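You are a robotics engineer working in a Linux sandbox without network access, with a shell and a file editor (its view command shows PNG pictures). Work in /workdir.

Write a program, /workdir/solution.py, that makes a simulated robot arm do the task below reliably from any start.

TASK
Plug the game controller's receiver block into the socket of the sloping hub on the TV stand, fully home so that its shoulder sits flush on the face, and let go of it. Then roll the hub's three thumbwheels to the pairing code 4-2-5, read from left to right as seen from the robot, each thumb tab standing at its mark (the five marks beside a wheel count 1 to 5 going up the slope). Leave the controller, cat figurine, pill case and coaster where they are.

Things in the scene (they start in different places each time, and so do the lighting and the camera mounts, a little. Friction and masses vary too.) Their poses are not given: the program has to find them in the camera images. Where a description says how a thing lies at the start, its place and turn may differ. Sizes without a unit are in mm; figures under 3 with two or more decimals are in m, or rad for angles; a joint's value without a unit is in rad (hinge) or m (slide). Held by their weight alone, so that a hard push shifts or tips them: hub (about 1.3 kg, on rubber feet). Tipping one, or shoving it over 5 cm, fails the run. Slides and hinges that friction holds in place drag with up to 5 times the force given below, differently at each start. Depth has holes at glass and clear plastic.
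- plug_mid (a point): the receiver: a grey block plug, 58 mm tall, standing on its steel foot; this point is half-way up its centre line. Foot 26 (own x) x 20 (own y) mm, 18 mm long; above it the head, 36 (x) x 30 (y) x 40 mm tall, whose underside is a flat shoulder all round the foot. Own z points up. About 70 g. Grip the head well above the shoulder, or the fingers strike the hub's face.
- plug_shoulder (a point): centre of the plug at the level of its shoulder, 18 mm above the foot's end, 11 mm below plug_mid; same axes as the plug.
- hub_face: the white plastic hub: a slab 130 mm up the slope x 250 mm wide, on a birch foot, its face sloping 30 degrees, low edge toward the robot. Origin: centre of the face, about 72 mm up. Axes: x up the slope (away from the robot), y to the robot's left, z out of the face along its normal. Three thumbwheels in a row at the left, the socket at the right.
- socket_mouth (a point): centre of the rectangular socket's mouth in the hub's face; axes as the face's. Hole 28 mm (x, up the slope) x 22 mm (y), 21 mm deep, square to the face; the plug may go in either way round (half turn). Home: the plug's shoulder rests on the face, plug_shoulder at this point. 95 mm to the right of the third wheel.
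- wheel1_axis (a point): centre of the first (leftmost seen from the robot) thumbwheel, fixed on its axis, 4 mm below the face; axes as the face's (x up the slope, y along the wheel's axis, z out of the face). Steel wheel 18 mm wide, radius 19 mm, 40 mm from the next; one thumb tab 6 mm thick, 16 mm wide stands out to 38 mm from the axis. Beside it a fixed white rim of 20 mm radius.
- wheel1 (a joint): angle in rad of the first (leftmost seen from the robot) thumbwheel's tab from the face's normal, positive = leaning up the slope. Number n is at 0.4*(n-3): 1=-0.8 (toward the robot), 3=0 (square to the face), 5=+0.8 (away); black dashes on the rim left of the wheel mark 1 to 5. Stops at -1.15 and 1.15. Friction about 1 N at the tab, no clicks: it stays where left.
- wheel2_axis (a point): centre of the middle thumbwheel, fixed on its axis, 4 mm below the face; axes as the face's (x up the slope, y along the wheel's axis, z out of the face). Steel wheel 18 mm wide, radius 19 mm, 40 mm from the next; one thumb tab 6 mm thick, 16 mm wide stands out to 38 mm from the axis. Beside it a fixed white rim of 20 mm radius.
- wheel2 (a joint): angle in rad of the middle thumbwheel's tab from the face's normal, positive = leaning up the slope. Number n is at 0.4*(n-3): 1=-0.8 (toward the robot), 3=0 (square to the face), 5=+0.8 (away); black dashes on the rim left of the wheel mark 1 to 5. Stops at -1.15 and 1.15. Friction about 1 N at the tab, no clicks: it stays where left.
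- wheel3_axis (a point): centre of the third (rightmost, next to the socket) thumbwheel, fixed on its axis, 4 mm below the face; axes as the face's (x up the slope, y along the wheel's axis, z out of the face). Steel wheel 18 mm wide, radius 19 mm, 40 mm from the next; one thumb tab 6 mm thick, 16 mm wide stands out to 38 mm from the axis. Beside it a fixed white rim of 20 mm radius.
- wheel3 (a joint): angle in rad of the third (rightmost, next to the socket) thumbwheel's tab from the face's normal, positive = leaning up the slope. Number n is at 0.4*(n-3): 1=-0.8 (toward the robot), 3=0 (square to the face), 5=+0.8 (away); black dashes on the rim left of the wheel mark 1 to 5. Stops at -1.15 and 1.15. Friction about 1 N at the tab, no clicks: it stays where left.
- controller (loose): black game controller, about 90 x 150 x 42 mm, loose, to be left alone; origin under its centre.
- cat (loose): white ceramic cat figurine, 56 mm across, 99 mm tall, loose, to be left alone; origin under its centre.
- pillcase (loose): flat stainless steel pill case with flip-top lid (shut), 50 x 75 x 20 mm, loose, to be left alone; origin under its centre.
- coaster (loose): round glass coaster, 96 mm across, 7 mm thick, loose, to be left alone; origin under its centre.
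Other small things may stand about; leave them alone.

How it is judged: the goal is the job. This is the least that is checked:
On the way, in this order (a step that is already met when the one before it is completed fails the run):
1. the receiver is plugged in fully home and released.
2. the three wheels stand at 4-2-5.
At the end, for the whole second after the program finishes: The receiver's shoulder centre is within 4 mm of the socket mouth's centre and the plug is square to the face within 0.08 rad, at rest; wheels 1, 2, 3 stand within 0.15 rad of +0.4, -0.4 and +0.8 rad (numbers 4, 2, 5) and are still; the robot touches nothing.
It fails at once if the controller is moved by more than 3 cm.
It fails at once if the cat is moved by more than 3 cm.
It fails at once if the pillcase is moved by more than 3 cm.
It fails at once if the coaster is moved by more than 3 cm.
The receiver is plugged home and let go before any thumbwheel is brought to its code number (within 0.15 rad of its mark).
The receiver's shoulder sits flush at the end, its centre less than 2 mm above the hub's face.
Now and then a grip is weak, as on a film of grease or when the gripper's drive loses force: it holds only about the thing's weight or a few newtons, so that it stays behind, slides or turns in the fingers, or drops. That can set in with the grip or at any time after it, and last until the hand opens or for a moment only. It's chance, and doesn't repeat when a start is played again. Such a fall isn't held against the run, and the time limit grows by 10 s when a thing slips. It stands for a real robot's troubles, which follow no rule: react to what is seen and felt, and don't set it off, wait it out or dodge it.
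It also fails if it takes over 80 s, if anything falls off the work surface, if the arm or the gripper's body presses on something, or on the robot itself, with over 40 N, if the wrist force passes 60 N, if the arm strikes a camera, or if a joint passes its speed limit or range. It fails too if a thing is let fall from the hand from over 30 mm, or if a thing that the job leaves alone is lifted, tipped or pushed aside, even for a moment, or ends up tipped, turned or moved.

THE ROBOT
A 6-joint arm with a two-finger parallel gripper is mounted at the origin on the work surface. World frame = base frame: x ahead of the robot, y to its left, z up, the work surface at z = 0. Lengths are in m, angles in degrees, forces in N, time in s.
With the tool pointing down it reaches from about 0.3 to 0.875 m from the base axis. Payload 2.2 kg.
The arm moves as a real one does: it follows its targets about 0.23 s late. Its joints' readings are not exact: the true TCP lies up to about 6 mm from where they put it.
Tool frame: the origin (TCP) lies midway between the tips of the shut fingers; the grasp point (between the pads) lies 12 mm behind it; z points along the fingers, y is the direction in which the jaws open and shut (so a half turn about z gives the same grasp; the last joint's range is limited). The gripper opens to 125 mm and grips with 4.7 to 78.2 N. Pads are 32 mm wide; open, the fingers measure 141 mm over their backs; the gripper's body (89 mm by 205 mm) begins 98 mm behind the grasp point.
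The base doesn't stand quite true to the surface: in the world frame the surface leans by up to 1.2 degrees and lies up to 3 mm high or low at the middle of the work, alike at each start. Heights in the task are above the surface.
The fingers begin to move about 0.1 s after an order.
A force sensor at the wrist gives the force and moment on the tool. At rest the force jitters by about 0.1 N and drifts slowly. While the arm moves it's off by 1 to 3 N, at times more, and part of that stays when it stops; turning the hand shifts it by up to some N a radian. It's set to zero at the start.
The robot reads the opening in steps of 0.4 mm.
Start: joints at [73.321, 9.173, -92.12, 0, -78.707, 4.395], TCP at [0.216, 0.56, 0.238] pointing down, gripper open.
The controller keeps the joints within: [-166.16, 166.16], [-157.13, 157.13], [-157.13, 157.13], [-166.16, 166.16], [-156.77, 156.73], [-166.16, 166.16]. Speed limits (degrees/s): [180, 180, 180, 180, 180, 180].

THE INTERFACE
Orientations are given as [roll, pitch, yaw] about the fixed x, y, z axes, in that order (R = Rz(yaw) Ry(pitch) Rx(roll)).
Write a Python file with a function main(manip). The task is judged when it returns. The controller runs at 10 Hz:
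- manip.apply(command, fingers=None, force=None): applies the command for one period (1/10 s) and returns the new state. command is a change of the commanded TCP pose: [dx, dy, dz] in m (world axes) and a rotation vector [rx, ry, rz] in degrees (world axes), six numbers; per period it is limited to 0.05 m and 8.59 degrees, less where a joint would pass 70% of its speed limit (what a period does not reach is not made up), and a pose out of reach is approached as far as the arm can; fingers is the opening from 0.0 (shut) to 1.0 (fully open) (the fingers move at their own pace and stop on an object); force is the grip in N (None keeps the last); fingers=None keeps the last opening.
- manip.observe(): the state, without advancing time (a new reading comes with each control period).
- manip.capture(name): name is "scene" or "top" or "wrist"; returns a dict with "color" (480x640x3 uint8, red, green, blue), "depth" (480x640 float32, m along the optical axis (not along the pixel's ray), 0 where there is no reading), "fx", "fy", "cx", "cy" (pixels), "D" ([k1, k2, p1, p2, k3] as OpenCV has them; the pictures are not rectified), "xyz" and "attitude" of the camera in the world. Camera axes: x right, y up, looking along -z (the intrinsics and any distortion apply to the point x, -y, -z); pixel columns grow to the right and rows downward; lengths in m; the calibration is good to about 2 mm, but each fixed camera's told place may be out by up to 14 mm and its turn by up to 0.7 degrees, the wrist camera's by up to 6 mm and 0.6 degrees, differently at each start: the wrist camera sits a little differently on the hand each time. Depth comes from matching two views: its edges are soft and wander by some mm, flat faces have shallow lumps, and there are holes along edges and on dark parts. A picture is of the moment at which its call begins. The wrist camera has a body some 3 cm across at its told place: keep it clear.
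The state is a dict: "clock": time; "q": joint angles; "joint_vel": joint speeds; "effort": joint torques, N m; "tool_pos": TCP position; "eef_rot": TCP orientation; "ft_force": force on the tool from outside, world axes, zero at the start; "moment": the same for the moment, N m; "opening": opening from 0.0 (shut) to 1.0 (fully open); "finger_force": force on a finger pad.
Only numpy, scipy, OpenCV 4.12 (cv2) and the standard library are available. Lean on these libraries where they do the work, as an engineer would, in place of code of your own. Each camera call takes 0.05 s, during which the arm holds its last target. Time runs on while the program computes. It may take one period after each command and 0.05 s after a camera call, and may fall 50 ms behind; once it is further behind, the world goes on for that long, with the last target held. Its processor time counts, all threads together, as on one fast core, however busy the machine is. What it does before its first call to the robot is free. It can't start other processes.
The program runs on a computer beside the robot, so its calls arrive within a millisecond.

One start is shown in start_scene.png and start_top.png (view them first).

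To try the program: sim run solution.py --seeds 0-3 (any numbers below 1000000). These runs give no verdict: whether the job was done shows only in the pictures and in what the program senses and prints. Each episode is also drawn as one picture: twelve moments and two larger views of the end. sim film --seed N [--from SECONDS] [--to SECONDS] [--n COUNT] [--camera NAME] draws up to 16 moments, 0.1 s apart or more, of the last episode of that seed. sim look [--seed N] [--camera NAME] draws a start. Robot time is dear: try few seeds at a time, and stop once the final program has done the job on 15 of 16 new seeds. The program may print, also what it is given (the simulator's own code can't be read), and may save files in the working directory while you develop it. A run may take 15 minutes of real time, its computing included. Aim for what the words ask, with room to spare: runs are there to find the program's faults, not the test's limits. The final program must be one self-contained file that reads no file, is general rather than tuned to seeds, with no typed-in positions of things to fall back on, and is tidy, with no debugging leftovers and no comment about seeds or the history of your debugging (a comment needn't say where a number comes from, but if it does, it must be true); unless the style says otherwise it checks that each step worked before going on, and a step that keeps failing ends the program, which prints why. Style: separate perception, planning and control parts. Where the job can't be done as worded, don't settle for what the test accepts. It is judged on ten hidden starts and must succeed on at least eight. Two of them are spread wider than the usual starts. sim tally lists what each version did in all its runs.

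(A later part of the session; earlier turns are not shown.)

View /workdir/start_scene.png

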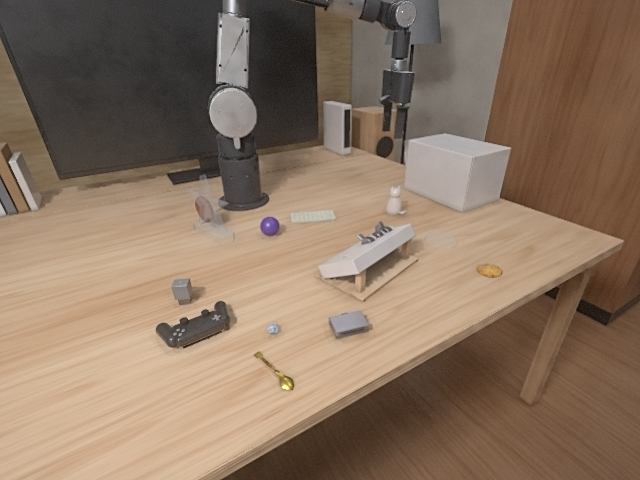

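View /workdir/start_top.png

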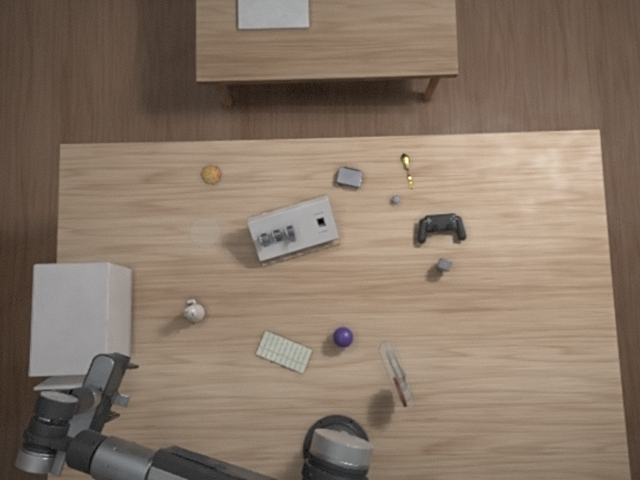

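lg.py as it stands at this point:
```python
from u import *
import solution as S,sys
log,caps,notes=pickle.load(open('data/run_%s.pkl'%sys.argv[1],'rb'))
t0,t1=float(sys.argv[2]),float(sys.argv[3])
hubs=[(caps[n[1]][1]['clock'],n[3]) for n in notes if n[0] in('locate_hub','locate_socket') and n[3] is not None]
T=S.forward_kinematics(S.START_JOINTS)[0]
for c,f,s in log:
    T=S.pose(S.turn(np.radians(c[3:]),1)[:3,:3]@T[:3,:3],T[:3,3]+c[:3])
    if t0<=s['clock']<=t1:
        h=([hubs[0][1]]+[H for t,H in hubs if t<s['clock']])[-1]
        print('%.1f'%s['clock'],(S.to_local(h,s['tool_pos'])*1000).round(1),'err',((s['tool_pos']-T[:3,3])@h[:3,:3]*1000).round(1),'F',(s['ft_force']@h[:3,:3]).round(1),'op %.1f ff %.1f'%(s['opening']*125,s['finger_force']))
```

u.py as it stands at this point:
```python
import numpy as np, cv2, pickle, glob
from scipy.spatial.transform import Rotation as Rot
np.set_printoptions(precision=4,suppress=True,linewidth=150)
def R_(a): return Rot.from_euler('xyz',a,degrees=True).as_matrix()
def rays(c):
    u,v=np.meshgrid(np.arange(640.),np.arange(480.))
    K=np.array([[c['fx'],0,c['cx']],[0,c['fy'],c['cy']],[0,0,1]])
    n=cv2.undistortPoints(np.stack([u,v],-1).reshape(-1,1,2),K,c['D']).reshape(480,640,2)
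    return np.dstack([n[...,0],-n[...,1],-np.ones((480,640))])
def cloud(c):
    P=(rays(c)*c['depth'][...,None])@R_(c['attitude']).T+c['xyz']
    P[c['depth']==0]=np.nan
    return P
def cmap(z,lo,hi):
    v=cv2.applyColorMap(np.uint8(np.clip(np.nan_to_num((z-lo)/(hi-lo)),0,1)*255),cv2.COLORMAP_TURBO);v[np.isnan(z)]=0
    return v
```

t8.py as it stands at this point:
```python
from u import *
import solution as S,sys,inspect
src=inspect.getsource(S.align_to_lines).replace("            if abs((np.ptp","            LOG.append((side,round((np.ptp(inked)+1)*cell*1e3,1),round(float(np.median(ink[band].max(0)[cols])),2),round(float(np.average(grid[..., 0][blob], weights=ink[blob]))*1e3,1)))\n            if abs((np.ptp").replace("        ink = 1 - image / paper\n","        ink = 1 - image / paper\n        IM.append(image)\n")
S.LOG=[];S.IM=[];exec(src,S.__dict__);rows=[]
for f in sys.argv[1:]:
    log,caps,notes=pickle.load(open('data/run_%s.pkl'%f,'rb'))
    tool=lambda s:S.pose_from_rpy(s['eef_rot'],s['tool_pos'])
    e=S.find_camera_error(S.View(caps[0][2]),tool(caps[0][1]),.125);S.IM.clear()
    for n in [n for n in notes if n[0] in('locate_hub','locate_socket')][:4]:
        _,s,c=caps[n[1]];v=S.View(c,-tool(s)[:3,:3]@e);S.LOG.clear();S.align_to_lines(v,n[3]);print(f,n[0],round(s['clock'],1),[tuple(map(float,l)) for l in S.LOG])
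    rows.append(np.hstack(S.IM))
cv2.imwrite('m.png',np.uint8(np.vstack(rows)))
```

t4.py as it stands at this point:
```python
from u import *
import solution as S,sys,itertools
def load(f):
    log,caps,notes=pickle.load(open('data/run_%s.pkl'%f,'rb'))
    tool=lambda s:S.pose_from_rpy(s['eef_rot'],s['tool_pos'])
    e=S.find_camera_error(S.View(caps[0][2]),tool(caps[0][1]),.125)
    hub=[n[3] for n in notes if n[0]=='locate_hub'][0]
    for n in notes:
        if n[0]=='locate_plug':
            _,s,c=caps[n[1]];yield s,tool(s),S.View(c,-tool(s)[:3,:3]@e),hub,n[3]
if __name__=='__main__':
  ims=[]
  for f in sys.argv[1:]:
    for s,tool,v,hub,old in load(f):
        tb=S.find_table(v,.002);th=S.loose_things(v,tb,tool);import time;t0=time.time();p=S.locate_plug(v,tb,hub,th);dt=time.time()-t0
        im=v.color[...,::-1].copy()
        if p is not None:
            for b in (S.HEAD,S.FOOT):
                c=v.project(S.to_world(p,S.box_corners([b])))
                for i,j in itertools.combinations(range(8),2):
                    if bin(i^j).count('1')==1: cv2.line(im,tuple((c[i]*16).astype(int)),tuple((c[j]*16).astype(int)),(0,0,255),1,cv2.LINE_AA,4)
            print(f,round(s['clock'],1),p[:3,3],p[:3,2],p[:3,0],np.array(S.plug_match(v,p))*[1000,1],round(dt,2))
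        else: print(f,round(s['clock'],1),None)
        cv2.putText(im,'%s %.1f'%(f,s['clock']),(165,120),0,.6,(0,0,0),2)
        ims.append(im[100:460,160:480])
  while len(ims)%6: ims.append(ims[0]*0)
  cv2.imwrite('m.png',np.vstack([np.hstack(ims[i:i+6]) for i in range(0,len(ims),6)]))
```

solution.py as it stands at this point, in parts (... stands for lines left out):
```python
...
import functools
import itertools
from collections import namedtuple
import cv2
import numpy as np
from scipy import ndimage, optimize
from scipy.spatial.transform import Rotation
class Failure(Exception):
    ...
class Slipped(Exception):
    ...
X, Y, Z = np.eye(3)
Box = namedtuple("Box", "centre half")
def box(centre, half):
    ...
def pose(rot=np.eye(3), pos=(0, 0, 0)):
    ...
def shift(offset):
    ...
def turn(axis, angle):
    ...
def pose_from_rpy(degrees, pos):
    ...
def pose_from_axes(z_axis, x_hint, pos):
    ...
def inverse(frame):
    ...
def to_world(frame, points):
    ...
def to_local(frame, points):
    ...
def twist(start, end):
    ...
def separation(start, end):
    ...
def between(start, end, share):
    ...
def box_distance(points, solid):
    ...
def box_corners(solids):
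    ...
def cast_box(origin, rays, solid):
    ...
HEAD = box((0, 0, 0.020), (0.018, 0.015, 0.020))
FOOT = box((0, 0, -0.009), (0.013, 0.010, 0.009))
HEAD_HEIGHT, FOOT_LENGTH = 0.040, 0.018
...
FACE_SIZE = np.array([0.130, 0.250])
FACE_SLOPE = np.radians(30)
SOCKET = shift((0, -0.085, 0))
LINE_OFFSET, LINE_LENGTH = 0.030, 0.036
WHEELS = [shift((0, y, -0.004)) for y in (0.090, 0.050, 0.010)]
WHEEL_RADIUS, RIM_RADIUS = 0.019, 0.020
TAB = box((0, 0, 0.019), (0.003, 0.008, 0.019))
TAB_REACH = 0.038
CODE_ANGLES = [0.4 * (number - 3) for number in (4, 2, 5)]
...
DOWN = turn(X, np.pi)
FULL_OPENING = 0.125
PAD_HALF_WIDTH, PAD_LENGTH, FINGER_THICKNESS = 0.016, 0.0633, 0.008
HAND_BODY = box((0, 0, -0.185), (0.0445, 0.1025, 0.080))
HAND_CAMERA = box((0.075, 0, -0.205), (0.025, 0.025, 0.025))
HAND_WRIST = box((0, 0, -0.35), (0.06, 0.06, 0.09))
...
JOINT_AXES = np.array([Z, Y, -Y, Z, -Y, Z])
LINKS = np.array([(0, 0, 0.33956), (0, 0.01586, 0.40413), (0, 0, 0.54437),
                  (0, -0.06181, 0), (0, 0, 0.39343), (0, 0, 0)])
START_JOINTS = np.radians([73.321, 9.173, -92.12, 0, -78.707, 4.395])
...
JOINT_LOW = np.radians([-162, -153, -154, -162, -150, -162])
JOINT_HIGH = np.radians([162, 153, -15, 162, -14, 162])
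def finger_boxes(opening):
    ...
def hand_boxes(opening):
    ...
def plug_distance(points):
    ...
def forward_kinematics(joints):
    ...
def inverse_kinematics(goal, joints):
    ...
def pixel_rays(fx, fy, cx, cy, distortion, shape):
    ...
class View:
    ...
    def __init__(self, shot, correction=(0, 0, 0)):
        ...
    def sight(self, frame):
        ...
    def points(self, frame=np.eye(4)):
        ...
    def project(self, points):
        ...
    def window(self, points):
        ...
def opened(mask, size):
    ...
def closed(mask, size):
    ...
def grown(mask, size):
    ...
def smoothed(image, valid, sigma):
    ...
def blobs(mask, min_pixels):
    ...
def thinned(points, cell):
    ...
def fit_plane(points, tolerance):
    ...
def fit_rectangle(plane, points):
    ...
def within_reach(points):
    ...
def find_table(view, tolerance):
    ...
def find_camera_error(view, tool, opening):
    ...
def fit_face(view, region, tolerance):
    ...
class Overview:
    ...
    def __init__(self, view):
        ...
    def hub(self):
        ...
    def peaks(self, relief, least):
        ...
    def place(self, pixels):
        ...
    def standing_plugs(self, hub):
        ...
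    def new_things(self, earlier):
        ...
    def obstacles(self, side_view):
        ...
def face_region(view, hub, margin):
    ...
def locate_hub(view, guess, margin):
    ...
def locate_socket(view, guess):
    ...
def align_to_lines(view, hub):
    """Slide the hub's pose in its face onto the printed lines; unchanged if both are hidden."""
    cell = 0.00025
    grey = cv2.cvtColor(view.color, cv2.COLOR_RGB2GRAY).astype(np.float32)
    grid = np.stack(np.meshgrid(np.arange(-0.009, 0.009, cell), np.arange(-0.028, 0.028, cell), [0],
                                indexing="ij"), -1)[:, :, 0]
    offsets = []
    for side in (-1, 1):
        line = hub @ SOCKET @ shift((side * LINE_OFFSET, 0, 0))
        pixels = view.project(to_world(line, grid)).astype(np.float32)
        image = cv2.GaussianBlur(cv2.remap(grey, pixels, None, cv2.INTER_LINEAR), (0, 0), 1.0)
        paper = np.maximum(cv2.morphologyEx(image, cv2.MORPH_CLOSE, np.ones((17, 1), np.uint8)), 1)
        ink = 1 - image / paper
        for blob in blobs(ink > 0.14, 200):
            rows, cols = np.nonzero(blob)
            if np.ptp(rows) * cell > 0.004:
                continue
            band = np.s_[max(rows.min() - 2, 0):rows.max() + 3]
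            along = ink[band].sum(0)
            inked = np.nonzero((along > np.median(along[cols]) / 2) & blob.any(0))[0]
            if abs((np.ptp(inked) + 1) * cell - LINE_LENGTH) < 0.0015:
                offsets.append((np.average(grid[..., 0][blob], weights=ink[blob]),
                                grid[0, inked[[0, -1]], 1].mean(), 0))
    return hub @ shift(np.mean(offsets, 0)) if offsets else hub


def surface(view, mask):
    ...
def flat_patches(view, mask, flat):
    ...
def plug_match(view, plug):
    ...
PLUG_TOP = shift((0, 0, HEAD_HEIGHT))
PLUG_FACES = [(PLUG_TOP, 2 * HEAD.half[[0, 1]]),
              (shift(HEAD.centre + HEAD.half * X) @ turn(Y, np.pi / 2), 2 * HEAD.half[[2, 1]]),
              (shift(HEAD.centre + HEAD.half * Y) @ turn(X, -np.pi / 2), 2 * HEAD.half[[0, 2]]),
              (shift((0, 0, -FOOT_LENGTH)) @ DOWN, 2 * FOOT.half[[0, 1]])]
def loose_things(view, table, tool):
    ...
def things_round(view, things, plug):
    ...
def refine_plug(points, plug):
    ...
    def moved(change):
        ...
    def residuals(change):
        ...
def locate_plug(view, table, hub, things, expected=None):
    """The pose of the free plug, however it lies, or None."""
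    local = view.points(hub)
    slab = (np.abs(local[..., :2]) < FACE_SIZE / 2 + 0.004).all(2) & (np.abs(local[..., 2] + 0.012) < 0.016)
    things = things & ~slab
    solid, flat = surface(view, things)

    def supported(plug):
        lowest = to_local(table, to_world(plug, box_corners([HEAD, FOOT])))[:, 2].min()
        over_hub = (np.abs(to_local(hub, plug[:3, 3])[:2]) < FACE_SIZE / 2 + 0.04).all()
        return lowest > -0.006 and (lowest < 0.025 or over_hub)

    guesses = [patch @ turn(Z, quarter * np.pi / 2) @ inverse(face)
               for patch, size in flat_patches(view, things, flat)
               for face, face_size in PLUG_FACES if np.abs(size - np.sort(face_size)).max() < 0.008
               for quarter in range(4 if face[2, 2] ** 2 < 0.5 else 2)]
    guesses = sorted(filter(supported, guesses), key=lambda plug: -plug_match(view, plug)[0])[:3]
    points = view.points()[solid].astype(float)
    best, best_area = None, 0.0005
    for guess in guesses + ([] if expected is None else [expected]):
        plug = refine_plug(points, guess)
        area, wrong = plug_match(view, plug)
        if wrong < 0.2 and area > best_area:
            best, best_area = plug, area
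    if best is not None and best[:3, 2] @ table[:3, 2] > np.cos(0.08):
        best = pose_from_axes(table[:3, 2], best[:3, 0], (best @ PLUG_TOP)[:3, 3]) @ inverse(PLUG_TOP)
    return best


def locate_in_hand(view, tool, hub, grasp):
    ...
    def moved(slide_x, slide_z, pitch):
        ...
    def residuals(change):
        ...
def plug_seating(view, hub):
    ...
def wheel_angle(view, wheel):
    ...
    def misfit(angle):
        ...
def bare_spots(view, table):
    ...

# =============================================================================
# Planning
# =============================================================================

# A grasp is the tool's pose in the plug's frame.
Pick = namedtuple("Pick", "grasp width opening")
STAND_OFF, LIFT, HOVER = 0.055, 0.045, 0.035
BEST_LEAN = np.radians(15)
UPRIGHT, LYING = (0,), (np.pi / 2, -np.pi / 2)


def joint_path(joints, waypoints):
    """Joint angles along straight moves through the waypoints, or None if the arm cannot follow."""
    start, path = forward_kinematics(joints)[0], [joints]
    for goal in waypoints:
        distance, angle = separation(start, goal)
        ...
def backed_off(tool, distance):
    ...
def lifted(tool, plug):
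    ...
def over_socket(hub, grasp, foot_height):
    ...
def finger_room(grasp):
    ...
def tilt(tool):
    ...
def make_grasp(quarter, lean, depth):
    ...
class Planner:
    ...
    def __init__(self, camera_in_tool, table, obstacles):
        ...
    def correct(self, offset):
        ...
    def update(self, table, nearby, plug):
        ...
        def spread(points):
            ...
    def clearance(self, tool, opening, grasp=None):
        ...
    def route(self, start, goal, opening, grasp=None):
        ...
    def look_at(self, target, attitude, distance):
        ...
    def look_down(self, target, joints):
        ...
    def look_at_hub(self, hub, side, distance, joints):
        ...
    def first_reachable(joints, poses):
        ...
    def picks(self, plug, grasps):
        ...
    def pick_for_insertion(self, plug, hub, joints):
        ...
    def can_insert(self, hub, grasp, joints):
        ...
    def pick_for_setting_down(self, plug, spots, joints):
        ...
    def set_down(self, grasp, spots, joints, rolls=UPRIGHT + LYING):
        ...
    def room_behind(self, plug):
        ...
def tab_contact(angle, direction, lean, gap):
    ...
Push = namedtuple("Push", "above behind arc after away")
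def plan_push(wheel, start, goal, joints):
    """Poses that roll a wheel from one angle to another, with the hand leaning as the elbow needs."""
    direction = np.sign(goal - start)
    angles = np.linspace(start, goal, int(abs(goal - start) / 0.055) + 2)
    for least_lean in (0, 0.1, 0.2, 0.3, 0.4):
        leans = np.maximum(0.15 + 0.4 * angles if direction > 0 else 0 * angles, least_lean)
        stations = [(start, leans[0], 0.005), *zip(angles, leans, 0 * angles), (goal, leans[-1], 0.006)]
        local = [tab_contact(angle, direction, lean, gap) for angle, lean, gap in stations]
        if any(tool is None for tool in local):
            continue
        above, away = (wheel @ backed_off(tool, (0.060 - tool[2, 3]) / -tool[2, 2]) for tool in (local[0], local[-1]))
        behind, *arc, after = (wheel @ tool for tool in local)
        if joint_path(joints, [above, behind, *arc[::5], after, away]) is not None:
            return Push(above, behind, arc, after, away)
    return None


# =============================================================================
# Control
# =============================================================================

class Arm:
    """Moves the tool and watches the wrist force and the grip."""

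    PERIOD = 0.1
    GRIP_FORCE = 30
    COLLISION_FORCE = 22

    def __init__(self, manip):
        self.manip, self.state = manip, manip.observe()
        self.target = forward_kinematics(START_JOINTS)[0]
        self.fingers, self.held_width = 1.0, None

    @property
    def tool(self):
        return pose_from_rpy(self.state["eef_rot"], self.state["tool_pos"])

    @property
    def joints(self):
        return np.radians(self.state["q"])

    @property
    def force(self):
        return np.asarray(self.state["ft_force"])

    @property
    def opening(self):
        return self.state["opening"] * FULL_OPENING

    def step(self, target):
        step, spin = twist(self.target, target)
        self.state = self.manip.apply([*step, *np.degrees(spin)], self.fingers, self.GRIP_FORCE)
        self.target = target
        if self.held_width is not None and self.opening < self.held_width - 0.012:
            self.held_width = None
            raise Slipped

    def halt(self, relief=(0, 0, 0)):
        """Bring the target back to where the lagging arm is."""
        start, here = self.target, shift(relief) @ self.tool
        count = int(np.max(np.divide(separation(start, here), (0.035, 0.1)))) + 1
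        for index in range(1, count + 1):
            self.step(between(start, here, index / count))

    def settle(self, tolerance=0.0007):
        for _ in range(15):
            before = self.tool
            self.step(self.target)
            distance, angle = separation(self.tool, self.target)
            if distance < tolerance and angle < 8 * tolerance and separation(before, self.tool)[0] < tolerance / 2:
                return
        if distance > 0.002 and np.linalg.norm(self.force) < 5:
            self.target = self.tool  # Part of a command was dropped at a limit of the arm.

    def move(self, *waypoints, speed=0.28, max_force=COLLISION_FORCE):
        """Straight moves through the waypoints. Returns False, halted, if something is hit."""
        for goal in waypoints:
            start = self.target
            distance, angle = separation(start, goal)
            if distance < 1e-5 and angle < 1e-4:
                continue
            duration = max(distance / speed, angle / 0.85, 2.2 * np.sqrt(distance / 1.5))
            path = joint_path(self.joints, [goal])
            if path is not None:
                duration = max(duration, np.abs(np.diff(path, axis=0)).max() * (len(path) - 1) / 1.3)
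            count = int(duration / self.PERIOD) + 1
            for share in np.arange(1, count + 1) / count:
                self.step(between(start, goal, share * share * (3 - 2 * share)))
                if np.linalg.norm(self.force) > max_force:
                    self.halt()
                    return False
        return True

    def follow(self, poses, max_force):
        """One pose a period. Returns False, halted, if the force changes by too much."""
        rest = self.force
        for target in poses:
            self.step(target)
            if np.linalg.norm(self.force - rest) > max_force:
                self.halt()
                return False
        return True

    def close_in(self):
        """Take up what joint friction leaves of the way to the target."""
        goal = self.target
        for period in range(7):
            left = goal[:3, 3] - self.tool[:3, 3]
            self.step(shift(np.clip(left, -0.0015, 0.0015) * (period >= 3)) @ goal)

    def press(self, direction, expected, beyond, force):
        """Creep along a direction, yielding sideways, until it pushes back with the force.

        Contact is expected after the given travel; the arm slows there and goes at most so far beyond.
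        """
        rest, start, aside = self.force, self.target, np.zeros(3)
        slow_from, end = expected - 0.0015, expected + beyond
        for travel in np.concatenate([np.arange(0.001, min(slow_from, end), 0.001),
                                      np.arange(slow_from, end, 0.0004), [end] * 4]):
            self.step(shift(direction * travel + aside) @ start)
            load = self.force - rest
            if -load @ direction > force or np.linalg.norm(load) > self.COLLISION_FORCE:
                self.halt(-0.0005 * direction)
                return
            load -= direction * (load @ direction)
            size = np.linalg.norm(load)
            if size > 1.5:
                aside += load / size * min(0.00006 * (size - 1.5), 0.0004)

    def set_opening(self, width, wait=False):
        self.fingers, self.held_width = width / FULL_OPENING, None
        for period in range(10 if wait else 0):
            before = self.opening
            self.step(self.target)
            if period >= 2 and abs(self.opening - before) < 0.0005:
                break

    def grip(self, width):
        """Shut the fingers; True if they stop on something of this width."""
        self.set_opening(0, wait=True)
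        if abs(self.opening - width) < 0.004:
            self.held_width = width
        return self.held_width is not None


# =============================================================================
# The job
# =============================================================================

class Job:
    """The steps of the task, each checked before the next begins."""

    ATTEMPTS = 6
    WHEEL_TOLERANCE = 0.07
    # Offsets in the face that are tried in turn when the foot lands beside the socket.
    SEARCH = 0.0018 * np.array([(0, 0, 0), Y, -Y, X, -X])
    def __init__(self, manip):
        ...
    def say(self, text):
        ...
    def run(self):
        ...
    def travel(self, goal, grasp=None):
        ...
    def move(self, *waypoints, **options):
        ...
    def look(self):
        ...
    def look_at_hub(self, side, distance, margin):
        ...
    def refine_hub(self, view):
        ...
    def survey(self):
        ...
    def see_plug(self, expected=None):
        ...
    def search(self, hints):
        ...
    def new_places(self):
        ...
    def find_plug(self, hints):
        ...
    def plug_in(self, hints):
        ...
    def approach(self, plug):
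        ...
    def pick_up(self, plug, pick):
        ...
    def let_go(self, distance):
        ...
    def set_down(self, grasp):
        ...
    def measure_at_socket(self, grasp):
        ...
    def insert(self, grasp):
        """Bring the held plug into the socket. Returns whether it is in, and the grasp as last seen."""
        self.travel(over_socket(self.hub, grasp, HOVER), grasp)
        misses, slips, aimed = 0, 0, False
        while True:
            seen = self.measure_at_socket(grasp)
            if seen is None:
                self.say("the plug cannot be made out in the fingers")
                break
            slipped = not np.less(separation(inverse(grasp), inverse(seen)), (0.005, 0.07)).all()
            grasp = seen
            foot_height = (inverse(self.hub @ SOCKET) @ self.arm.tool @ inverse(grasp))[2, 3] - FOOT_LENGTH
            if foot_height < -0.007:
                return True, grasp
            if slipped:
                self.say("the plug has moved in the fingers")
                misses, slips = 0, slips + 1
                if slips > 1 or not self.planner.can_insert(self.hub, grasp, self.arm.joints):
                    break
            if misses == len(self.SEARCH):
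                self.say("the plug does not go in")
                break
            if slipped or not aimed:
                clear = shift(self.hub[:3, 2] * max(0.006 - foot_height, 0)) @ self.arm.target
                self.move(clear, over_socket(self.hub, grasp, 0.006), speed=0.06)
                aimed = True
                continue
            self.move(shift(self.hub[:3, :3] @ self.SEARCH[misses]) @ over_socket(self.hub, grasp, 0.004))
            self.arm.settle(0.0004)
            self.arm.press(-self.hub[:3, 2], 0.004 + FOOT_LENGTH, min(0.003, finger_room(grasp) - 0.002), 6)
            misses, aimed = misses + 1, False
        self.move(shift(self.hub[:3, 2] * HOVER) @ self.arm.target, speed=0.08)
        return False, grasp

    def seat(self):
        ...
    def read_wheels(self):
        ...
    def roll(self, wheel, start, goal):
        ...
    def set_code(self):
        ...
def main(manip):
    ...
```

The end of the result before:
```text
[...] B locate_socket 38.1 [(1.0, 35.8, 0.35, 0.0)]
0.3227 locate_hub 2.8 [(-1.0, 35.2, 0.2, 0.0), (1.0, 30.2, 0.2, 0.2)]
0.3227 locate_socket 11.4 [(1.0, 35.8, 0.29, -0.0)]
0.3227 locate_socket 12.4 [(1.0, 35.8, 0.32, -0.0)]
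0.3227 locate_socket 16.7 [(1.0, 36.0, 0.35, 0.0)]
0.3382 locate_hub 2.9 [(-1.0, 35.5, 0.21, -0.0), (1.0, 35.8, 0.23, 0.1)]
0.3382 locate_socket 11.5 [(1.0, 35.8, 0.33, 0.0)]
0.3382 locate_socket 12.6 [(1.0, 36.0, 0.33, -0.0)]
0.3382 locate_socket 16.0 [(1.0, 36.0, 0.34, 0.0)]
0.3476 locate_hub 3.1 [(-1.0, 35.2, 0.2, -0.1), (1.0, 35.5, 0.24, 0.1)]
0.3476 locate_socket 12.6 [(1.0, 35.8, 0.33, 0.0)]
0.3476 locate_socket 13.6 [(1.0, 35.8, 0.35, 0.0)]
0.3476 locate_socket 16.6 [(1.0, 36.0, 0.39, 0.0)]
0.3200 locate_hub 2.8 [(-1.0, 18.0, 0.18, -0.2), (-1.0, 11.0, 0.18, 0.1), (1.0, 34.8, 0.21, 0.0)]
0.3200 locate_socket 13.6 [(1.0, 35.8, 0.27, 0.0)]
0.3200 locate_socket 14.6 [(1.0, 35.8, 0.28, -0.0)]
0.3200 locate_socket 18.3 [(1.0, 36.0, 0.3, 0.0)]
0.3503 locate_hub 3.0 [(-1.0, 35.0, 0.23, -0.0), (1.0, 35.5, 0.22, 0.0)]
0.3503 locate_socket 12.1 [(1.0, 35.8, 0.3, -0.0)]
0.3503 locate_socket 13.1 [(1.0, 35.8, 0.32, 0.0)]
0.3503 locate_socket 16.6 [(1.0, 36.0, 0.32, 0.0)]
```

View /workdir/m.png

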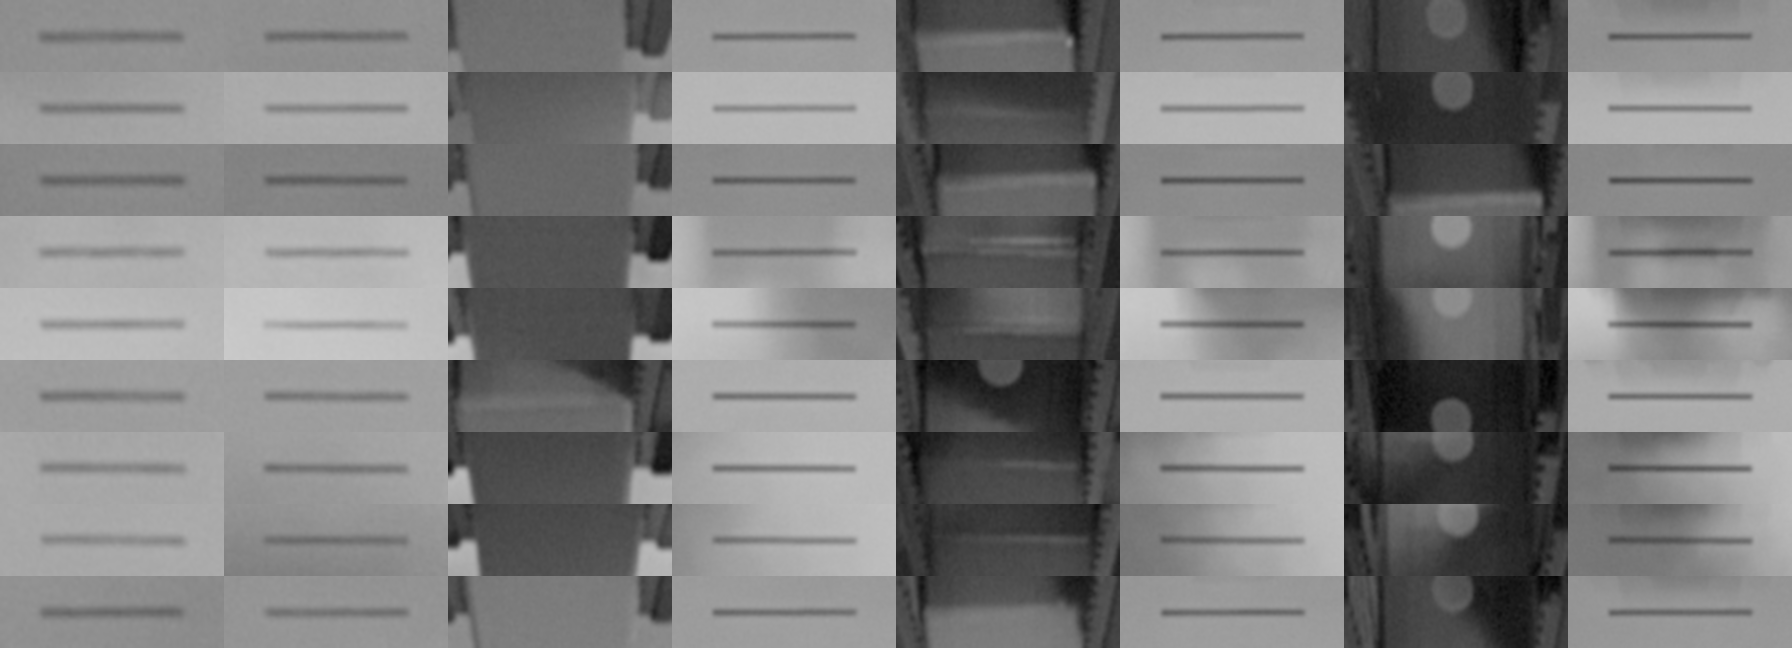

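```bash
cd /workdir; python3 lg.py 0.3339 13.3 17.1 | cut -c1-90;python3 lg.py 0.3296 13.2 17.1 | cut -c1-90; cat > t9.py <<'E'
from u import *
import solution as S,sys
ims=[]
for f in sys.argv[1:]:
    log,caps,notes=pickle.load(open('data/run_%s.pkl'%f,'rb'))
    tool=lambda s:S.pose_from_rpy(s['eef_rot'],s['tool_pos'])
    e=S.find_camera_error(S.View(caps[0][2]),tool(caps[0][1]),.125)
    H={n[1]:n[3] for n in notes if n[0]=='locate_socket'};G={n[1]:n[3] for n in notes if n[0]=='locate_in_hand'};out=[]
    for i,h in H.items():
        _,s,c=caps[i];v=S.View(c,-tool(s)[:3,:3]@e);L=v.points(h@S.SOCKET)*1000
        if i in G and G[i] is not None:
            p=tool(s)@S.inverse(G[i]);z=(S.inverse(h@S.SOCKET)@p)[2,3]
            if .02<z<.03:
                im=cv2.resize(c['color'][210:330,270:390,::-1],None,fx=4,fy=4,interpolation=cv2.INTER_CUBIC)
                for T,pts,col in((p,S.box_corners([S.FOOT])[4:],(0,0,255)),(p,S.box_corners([S.HEAD])[4:],(0,255,255)),(h@S.SOCKET,[(.014,.011,0),(.014,-.011,0),(.03,.018,0),(.03,-.018,0)],(0,255,0))):
                    for q in v.project(S.to_world(T,pts)): cv2.circle(im,tuple(np.round((q-[270,210]+.5)*4-.5).astype(int)),2,col,-1)
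                ims.append(im)
            if z>.005: continue
        m=(abs(L[...,1])<9)&(L[...,2]>8)&(L[...,2]<32)&(abs(L[...,0]-18)<5);out.append(round(float(np.median(L[m][:,0]))-18,2))
    print(f,e*1000,'front face x: held home / released',out)
cv2.imwrite('m.png',np.vstack([np.hstack(ims[:4]),np.hstack(ims[4:8])]))
E
python3 t9.py 0.3339 0.3296 B 0.3227 0.3382 0.3476 0.3200 0.3503
```

View /workdir/m.png

```text
13.4 [ -0.7 -85.   40.8] err [0.2 0.  0.4] F [-0.2 -0.1 -0.7] op 30.3 ff 29.7
13.5 [ -0.8 -85.1  40.7] err [ 0.1 -0.1  2.2] F [-0.2 -0.5 -0.4] op 30.3 ff 29.7
13.6 [ -0.6 -85.   40. ] err [0.3 0.  1.5] F [ 0.1 -0.2 -0.4] op 30.3 ff 29.7
13.7 [ -0.6 -85.   39. ] err [0.3 0.  0.5] F [ 0.3 -0.7 -0.6] op 30.3 ff 29.7
13.8 [ -0.6 -85.   38.6] err [0.3 0.  0.1] F [-0.1 -0.3 -1. ] op 30.3 ff 29.7
13.9 [ -0.5 -84.9  38.5] err [ 0.4  0.1 -0. ] F [-0.2 -0.2 -0.7] op 30.3 ff 29.7
14.0 [ -0.5 -84.9  38.4] err [0.4 0.1 0.9] F [-0.5 -0.4 -0.4] op 30.3 ff 29.7
14.1 [ -0.6 -84.9  38.2] err [0.3 0.1 1.7] F [-0.2 -0.2 -0.6] op 30.3 ff 29.7
14.2 [ -1.2 -85.1  37.6] err [-0.3 -0.1  2.1] F [-0.  -0.1 -0.6] op 30.3 ff 29.7
14.3 [ -1.5 -85.2  36.7] err [-0.6 -0.2  2.2] F [-0.3 -0.4 -0.5] op 30.3 ff 29.7
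14.4 [ -1.2 -85.1  35.7] err [-0.3 -0.1  2.2] F [-0.  -0.  -0.7] op 30.3 ff 29.7
14.5 [ -1.1 -85.   34.7] err [-0.2 -0.   2.2] F [ 0.1 -0.5 -0.7] op 30.3 ff 29.7
14.6 [ -1.1 -85.   33.7] err [-0.2  0.   2.1] F [-0.6 -0.7 -0.8] op 30.3 ff 29.7
14.7 [ -1.  -85.   32.7] err [-0.1  0.   2.1] F [-0.5 -0.1 -0.4] op 30.3 ff 29.7
14.8 [ -1.  -84.9  31.6] err [-0.1  0.1  2.1] F [-0.2  0.1 -0.5] op 30.3 ff 29.7
14.9 [ -1.  -84.9  30.6] err [-0.1  0.1  2.1] F [-0.5 -0.7 -0.6] op 30.3 ff 29.7
15.0 [ -1.  -84.9  29.6] err [-0.1  0.1  2.1] F [-0.  -0.3 -0.9] op 30.3 ff 29.7
15.1 [ -1.  -84.9  28.6] err [-0.1  0.1  2.1] F [-0.2 -0.3 -1.1] op 30.3 ff 29.7
15.2 [ -1.  -84.9  27.6] err [-0.1  0.1  2.1] F [-0.1 -0.2 -0.7] op 30.3 ff 29.7
15.3 [ -1.  -84.9  26.6] err [-0.1  0.1  2.1] F [ 0.2 -0.3 -0.5] op 30.3 ff 29.7
15.4 [ -1.  -84.8  25.6] err [-0.1  0.2  2.1] F [-0.2  0.  -0.7] op 30.3 ff 29.7
15.5 [ -1.  -84.9  24.6] err [-0.1  0.1  2.1] F [-0.  -0.4 -0.4] op 30.3 ff 29.7
15.6 [ -0.9 -84.9  23.6] err [-0.   0.1  2.1] F [ 0.1 -0.4 -0.8] op 30.3 ff 29.7
15.7 [ -0.9 -85.   22.6] err [-0.   0.   2.1] F [-0.5 -0.2 -0.7] op 30.3 ff 29.7
15.8 [ -0.9 -85.   21.6] err [-0.   0.   2.1] F [-0.6 -0.8 -0.2] op 30.3 ff 29.7
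15.9 [ -0.9 -85.   20.6] err [-0.   0.   2.1] F [-0.5 -0.4 -0.8] op 30.3 ff 29.7
16.0 [ -0.9 -85.   19.7] err [-0.   0.   1.6] F [-0.1 -0.5 -0.3] op 30.3 ff 29.7
16.1 [ -1.  -85.   18.8] err [-0.1 -0.   1.2] F [-0.3 -0.6 -0.8] op 30.3 ff 29.7
16.2 [ -0.9 -85.   18.2] err [-0. -0.  1.] F [-0.2 -0.6 -0.4] op 30.3 ff 29.7
16.3 [ -0.9 -85.   17.7] err [0.  0.  0.9] F [-0.4 -0.6 -0.8] op 30.3 ff 29.7
16.4 [ -0.9 -85.   17.3] err [0.  0.  0.9] F [ 0.2 -0.6 -0.9] op 30.3 ff 29.7
16.5 [ -0.9 -85.   16.9] err [0.  0.  0.9] F [-0.2 -0.4 -0.5] op 30.3 ff 29.7
16.6 [ -0.9 -85.   16.5] err [-0.  -0.   0.9] F [ 0.  -0.3  1.5] op 30.3 ff 29.7
16.7 [ -0.9 -85.   16.5] err [-0.  -0.   1.3] F [-0.3 -0.   4.8] op 30.3 ff 29.8
16.8 [ -0.9 -85.   16.4] err [-0.  -0.   1.6] F [-0.6 -0.1  9.5] op 30.3 ff 29.8
16.9 [ -1.  -85.1  16.4] err [-0.  -0.  -0.5] F [-0.5  0.1 12.9] op 30.3 ff 29.8
17.0 [ -0.9 -85.1  16.4] err [-0.  -0.  -0.5] F [-0.7 -0.2 12.8] op 30.3 ff 29.8
13.2 [ -0.5 -84.8  40.8] err [0.2 0.2 0.4] F [ 0.3  0.  -0.8] op 29.9 ff 30.0
13.4 [ -0.6 -84.9  40.6] err [0.3 0.1 2.1] F [ 0.4 -0.  -0.2] op 29.9 ff 30.0
13.5 [ -0.3 -84.9  39.9] err [0.6 0.1 1.4] F [ 0.7 -0.3 -0.3] op 29.9 ff 30.0
13.6 [ -0.4 -85.   38.9] err [ 0.5 -0.   0.4] F [-0.2 -0.3 -0.4] op 29.9 ff 30.0
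13.7 [ -0.4 -85.   38.4] err [ 0.5 -0.  -0. ] F [-0.1 -0.4 -0.5] op 29.9 ff 30.0
13.8 [ -0.3 -85.   38.4] err [ 0.6  0.  -0.1] F [-0.  -0.5 -0.6] op 29.9 ff 30.0
13.9 [ -0.5 -85.   38.4] err [ 0.3  0.  -0. ] F [-0.2 -0.4 -0.2] op 29.9 ff 30.0
14.0 [ -0.7 -85.   38.4] err [ 0.2  0.  -0. ] F [-0.3 -0.3 -0.4] op 29.9 ff 30.0
14.1 [ -0.7 -85.   38.4] err [0.2 0.  1. ] F [-0.1 -0.1 -0.1] op 29.9 ff 30.0
14.2 [ -0.8 -85.   38.2] err [0.1 0.  1.7] F [-0.1 -0.4 -0.4] op 29.9 ff 30.0
14.3 [ -1.3 -85.   37.5] err [-0.4 -0.   2.1] F [-0.2 -0.7 -0.7] op 29.9 ff 30.0
14.4 [ -1.7 -85.   36.7] err [-0.9 -0.   2.2] F [-0.  -0.3 -0.1] op 29.9 ff 30.0
14.5 [ -1.4 -85.   35.6] err [-0.5  0.   2.2] F [-0.2 -0.2 -0.7] op 29.9 ff 30.0
14.6 [ -1.1 -84.9  34.6] err [-0.3  0.1  2.2] F [ 0.1 -0.7 -0.5] op 29.9 ff 30.0
14.7 [ -1.1 -84.9  33.6] err [-0.2  0.1  2.2] F [ 0.4 -0.6 -0.1] op 29.9 ff 30.0
14.8 [ -1.  -85.1  32.6] err [-0.1 -0.1  2.2] F [ 0.7 -0.9 -0.6] op 29.9 ff 30.0
14.9 [ -0.9 -85.1  31.6] err [-0.1 -0.1  2.1] F [ 0.4 -0.5 -0.3] op 29.9 ff 30.0
15.0 [ -0.9 -85.1  30.6] err [-0.1 -0.1  2.1] F [-0.1 -0.5 -0.7] op 29.9 ff 30.0
15.1 [ -0.9 -85.   29.6] err [-0.1 -0.   2.1] F [-0.1 -0.4 -1. ] op 29.9 ff 30.0
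15.2 [ -0.9 -85.   28.6] err [-0.   0.   2.1] F [ 0.2  0.1 -0.4] op 29.9 ff 30.0
15.3 [ -0.9 -85.   27.6] err [-0.   0.   2.1] F [ 0.  -0.3 -0.4] op 29.9 ff 30.0
15.4 [ -0.9 -84.9  26.6] err [-0.   0.1  2.1] F [-0.1 -0.  -0.6] op 29.9 ff 30.0
15.5 [ -0.9 -84.9  25.6] err [-0.   0.1  2.1] F [-0.3 -0.  -0.8] op 29.9 ff 30.0
15.6 [ -0.9 -84.9  24.6] err [-0.   0.1  2.1] F [ 0.   0.1 -0.6] op 29.9 ff 30.0
15.7 [ -0.9 -84.9  23.6] err [-0.   0.1  2.1] F [-0.1 -0.5 -0.8] op 29.9 ff 30.0
15.8 [ -0.9 -84.9  22.6] err [-0.   0.1  2.1] F [-0.3  0.1 -0.4] op 29.9 ff 30.0
15.9 [ -0.9 -85.1  21.6] err [-0.  -0.1  2.1] F [-0.2 -0.3 -0.6] op 29.9 ff 30.0
16.0 [ -0.9 -85.1  20.6] err [-0.  -0.1  2.1] F [ 0.1 -0.3 -0.8] op 29.9 ff 30.0
16.1 [ -0.9 -85.1  19.6] err [-0.  -0.1  1.6] F [ 0.1 -0.1 -0.8] op 29.9 ff 30.0
16.2 [ -0.9 -85.1  18.8] err [-0.1 -0.1  1.2] F [ 0.1 -0.4 -0.7] op 29.9 ff 30.0
16.3 [ -0.9 -85.   18.2] err [-0.1 -0.   1. ] F [-0.  -0.4 -0.5] op 29.9 ff 30.0
16.4 [ -0.9 -85.   17.7] err [ 0.  -0.   0.9] F [ 0.4 -0.8 -0.6] op 29.9 ff 30.0
16.5 [ -0.8 -85.   17.3] err [ 0.  -0.   0.9] F [ 0.1 -0.5 -0.2] op 29.9 ff 30.0
16.6 [ -0.8 -85.   16.8] err [ 0.  -0.   0.9] F [ 0.3 -0.4 -0.4] op 29.9 ff 30.0
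16.7 [ -0.9 -85.   16.5] err [ 0. -0.  1.] F [ 0.3 -0.3  1.6] op 29.9 ff 30.0
16.8 [ -0.8 -85.   16.5] err [ 0.  -0.   1.3] F [-0.5  0.   4.9] op 29.9 ff 30.0
16.9 [ -0.8 -85.   16.4] err [ 0.  -0.   1.7] F [-0.6  0.2  8.8] op 29.9 ff 30.0
17.0 [ -0.8 -85.   16.4] err [ 0.  -0.  -0.5] F [-1.2  0.3 12.1] op 29.9 ff 30.0
17.1 [ -0.8 -85.   16.4] err [ 0.   0.  -0.5] F [-1.3  0.1 12. ] op 29.9 ff 30.0
0.3339 [ 0.0433  5.1718 -3.3099] front face x: held home / released [0.08]
0.3296 [-0.6223  0.3704 -3.1893] front face x: held home / released [-0.03]
B [-1.6649  1.6858 -5.4767] front face x: held home / released [0.11, -0.59]
0.3227 [-0.1941  0.1213  3.0135] front face x: held home / released [-0.46, -0.33]
0.3382 [-5.8023  1.0141 -0.3482] front face x: held home / released [0.2, -0.92]
0.3476 [-4.4868  1.6974 -2.7555] front face x: held home / released [0.04, -0.5]
0.3200 [-3.67   -4.0367 -2.008 ] front face x: held home / released [0.05, -0.54]
0.3503 [-1.0319 -0.0467 -3.6731] front face x: held home / released [-0.3, -0.68]
```

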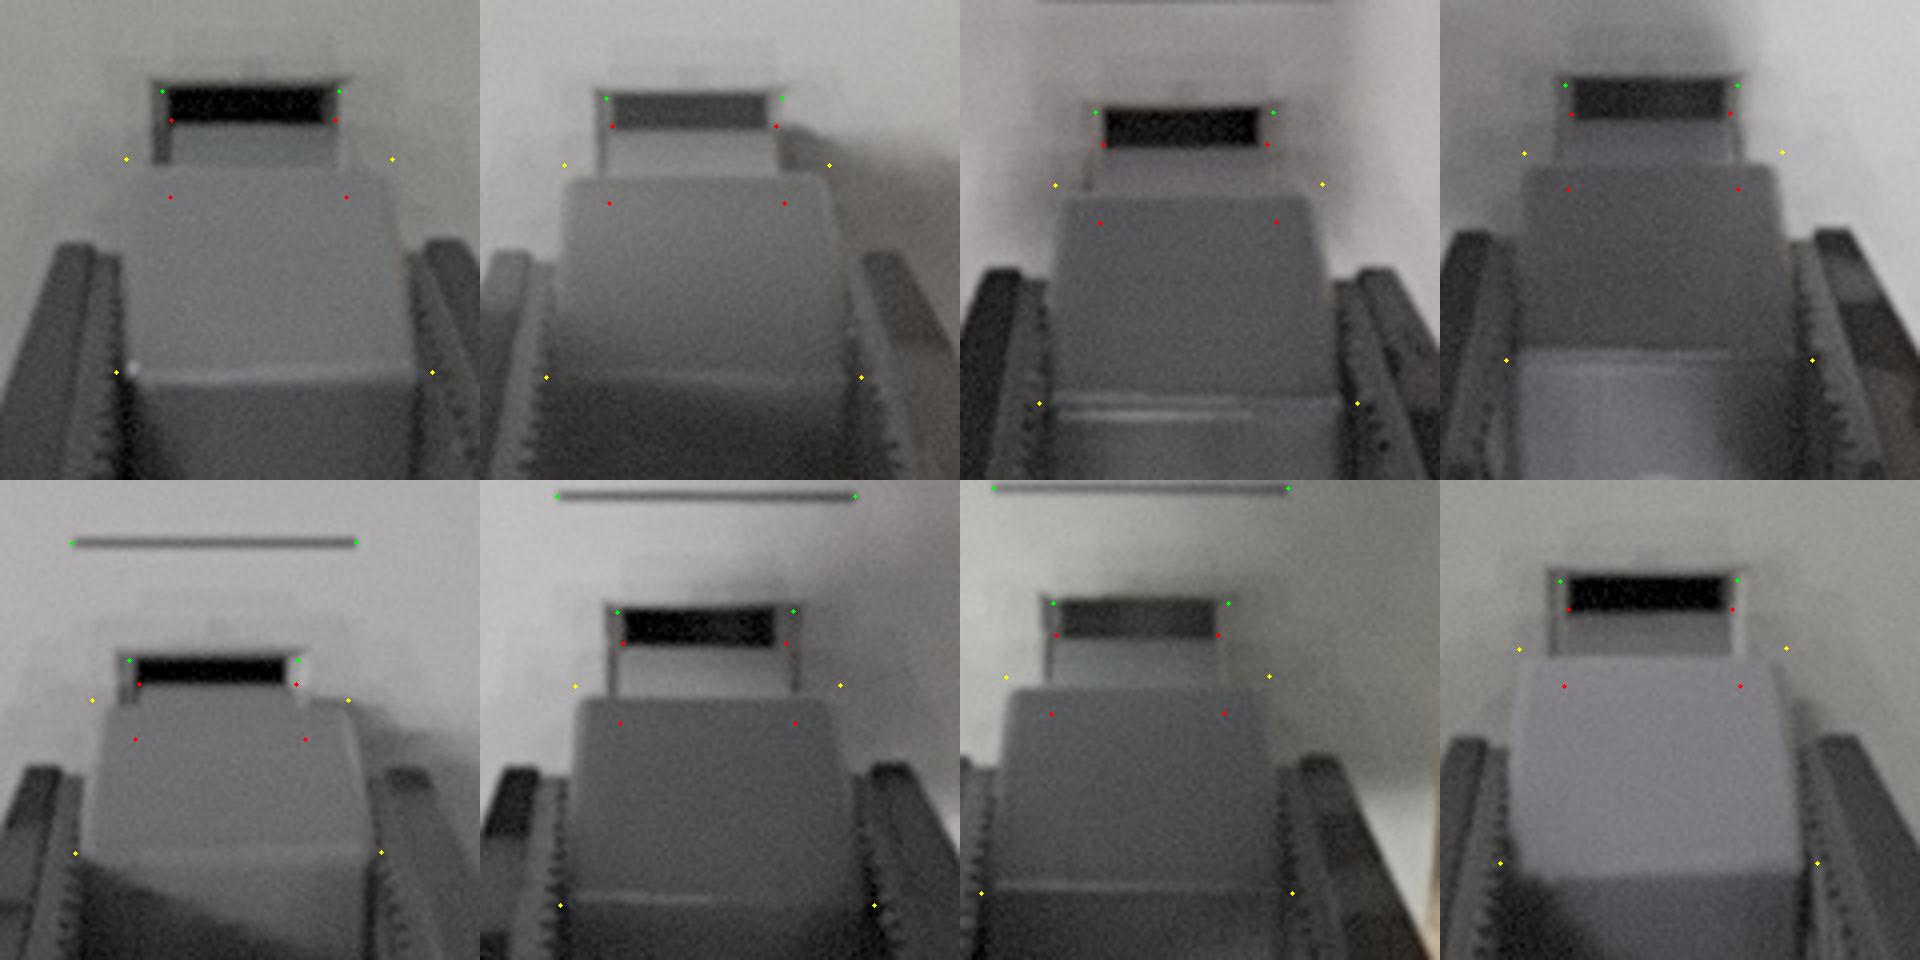

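```bash
cd /workdir; python3 - <<'E'
s=open('solution.py').read()
s=s.replace("STAND_OFF, LIFT, HOVER = 0.055, 0.045, 0.035\n","STAND_OFF, LIFT, HOVER = 0.055, 0.045, 0.035\n# Joint friction throws the tool aside as it starts to move; this run-up lets that die out before the socket.\nRUN_UP = 0.010\n")
s=s.replace("max(0.006 - foot_height, 0)","max(RUN_UP - foot_height, 0)").replace("over_socket(self.hub, grasp, 0.006)","over_socket(self.hub, grasp, RUN_UP)").replace("over_socket(self.hub, grasp, 0.004)","over_socket(self.hub, grasp, RUN_UP)").replace("0.004 + FOOT_LENGTH, min","RUN_UP + FOOT_LENGTH, min")
s=s.replace("SEARCH = 0.0018 * np.array([(0, 0, 0), Y, -Y, X, -X])","SEARCH = 0.0014 * np.array([(0, 0, 0), X, -X, Y, -Y])")
s=s.replace('''            if misses == len(self.SEARCH):
                self.say("the plug does not go in")
                break
''','''            if misses and not aimed:
                self.say("the foot landed beside the socket")
                if misses == len(self.SEARCH):
                    break
''')
s=s.replace('''    offsets = []
    for side in (-1, 1):''','''    on_face = (np.abs(view.points(hub)[..., 2]) < 0.004).astype(np.uint8)
    offsets = []
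    for side in (-1, 1):''')
s=s.replace("        for blob in blobs(ink > 0.14, 200):","        visible = closed(cv2.remap(on_face, pixels, None, cv2.INTER_NEAREST), 15)\n        for blob in blobs(ink > 0.11, 200):")
s=s.replace("if np.ptp(rows) * cell > 0.004:","if np.ptp(rows) * cell > 0.004 or visible[blob].mean() < 0.7:")
s=s.replace('''               for face, face_size in PLUG_FACES if np.abs(size - np.sort(face_size)).max() < 0.008
''','''               for face, face_size in PLUG_FACES if np.abs(size - np.sort(face_size) + 0.0025).max() < 0.0055
''').replace("    guesses = [patch @","    # Soft depth edges make a patch some millimetres smaller than the face it shows.\n    guesses = [patch @")
open('solution.py','w').write(s)
E
python3 t8.py 0.3339 0.3296 B 0.3227 0.3200 | cut -c1-110; OPENBLAS_NUM_THREADS=1 python3 t4.py A B 0.3339 0.3296 0.3150 0.3476 0.3200 0.3503 0.3227 0.3382| awk '{print $1,$2,$(NF-3),$(NF-2),$(NF-1)}' | column -c 160
cat > t10.py <<'E'
from t4 import *
for f in 'A B 0.3339 0.3296 0.3150 0.3476 0.3200 0.3503 0.3227 0.3382'.split():
    for s,tool,v,hub,old in load(f):
        if s['opening']<.5: continue
        tb=S.find_table(v,.002);th=S.loose_things(v,tb,tool);p=S.locate_plug(v,tb,hub,th)
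        so,fl=S.surface(v,th);pts=v.points()[so].astype(float)
        sz=[(z*1000).round(1) for q,z in S.flat_patches(v,th,fl) if np.linalg.norm(q[:3,3]-p[:3,3])<.05]
        print(f,p[2,2].round(1),sz,np.round(np.array(S.plug_match(v,p))*[1e3,1],2),np.round(np.array(S.plug_match(v,S.refine_plug(pts,p@S.shift((0,0,.022))@S.DOWN)))*[1e3,1],2))
E
OPENBLAS_NUM_THREADS=1 python3 t10.py
```

```text
0.3339 locate_hub 2.8 [(-1.0, 36.0, 0.2, 0.1), (1.0, 35.8, 0.23, -0.0)]
0.3339 locate_socket 12.4 [(1.0, 35.8, 0.3, 0.0)]
0.3339 locate_socket 13.4 [(1.0, 35.8, 0.32, 0.0)]
0.3339 locate_socket 17.1 [(1.0, 36.0, 0.33, 0.0)]
0.3296 locate_hub 3.1 [(-1.0, 35.8, 0.23, 0.0), (1.0, 35.8, 0.23, 0.0)]
0.3296 locate_socket 12.2 [(1.0, 35.8, 0.25, 0.0)]
0.3296 locate_socket 13.3 [(1.0, 35.8, 0.28, 0.0)]
0.3296 locate_socket 17.1 [(1.0, 36.0, 0.3, -0.0)]
B locate_hub 3.0 [(-1.0, 35.8, 0.19, -0.0), (1.0, 35.8, 0.2, 0.0)]
B locate_socket 33.5 [(1.0, 36.0, 0.28, 0.0)]
B locate_socket 34.6 [(1.0, 35.8, 0.32, 0.0)]
B locate_socket 38.1 [(1.0, 35.8, 0.35, 0.0)]
0.3227 locate_hub 2.8 [(-1.0, 35.8, 0.2, 0.0), (1.0, 34.8, 0.19, 0.2)]
0.3227 locate_socket 11.4 [(1.0, 35.8, 0.29, 0.0)]
0.3227 locate_socket 12.4 [(1.0, 35.8, 0.32, -0.0)]
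0.3227 locate_socket 16.7 [(1.0, 36.0, 0.35, 0.0)]
0.3200 locate_hub 2.8 [(-1.0, 35.5, 0.18, -0.1), (1.0, 35.2, 0.21, 0.0)]
0.3200 locate_socket 13.6 [(1.0, 35.8, 0.27, 0.0)]
0.3200 locate_socket 14.6 [(1.0, 35.8, 0.28, 0.0)]
0.3200 locate_socket 18.3 [(1.0, 36.0, 0.3, 0.0)]
A 1.0 [array([27.3, 32.8])] [1.2  0.01] [0.44 0.2 ]
A -0.0 [array([27.7, 39. ])] [1.87 0.  ] [0.53 0.23]
A -0.0 [array([29.1, 38.9])] [1.67 0.02] [0.59 0.23]
A 0.0 [array([29.9, 38.2])] [1.56 0.03] [0.6  0.22]
A -0.0 [array([28.9, 38.6])] [1.66 0.02] [0.47 0.25]
A 0.0 [array([29.6, 38. ])] [1.57 0.03] [0.39 0.26]
B 1.0 [array([27.7, 34.2])] [1.16 0.03] [0.34 0.23]
B -0.0 [array([35.8, 39.8])] [2.11 0.02] [0.55 0.25]
B 1.0 [array([27.6, 33.7])] [1.15 0.03] [0.39 0.22]
0.3339 1.0 [array([27.8, 33.8])] [1.2  0.01] [0.3  0.24]
0.3296 1.0 [array([27. , 32.8])] [1.02 0.05] [0.41 0.21]
0.3150 1.0 [array([28.1, 33.9])] [1.1  0.04] [0.46 0.2 ]
0.3150 1.0 [array([26.9, 32.6])] [1.11 0.03] [0.56 0.17]
0.3476 1.0 [array([28.2, 32.4])] [1.09 0.03] [0.59 0.16]
0.3200 1.0 [array([28.5, 32.7])] [1.13 0.03] [0.48 0.19]
0.3503 1.0 [array([27.2, 35.4])] [1.15 0.02] [0.41 0.21]
0.3227 1.0 [array([27.2, 34.2])] [1.13 0.03] [0.45 0.2 ]
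0.3382 1.0 [array([27.7, 33.5])] [1.1  0.04] [0.39 0.22]
bash: column: command not found
```

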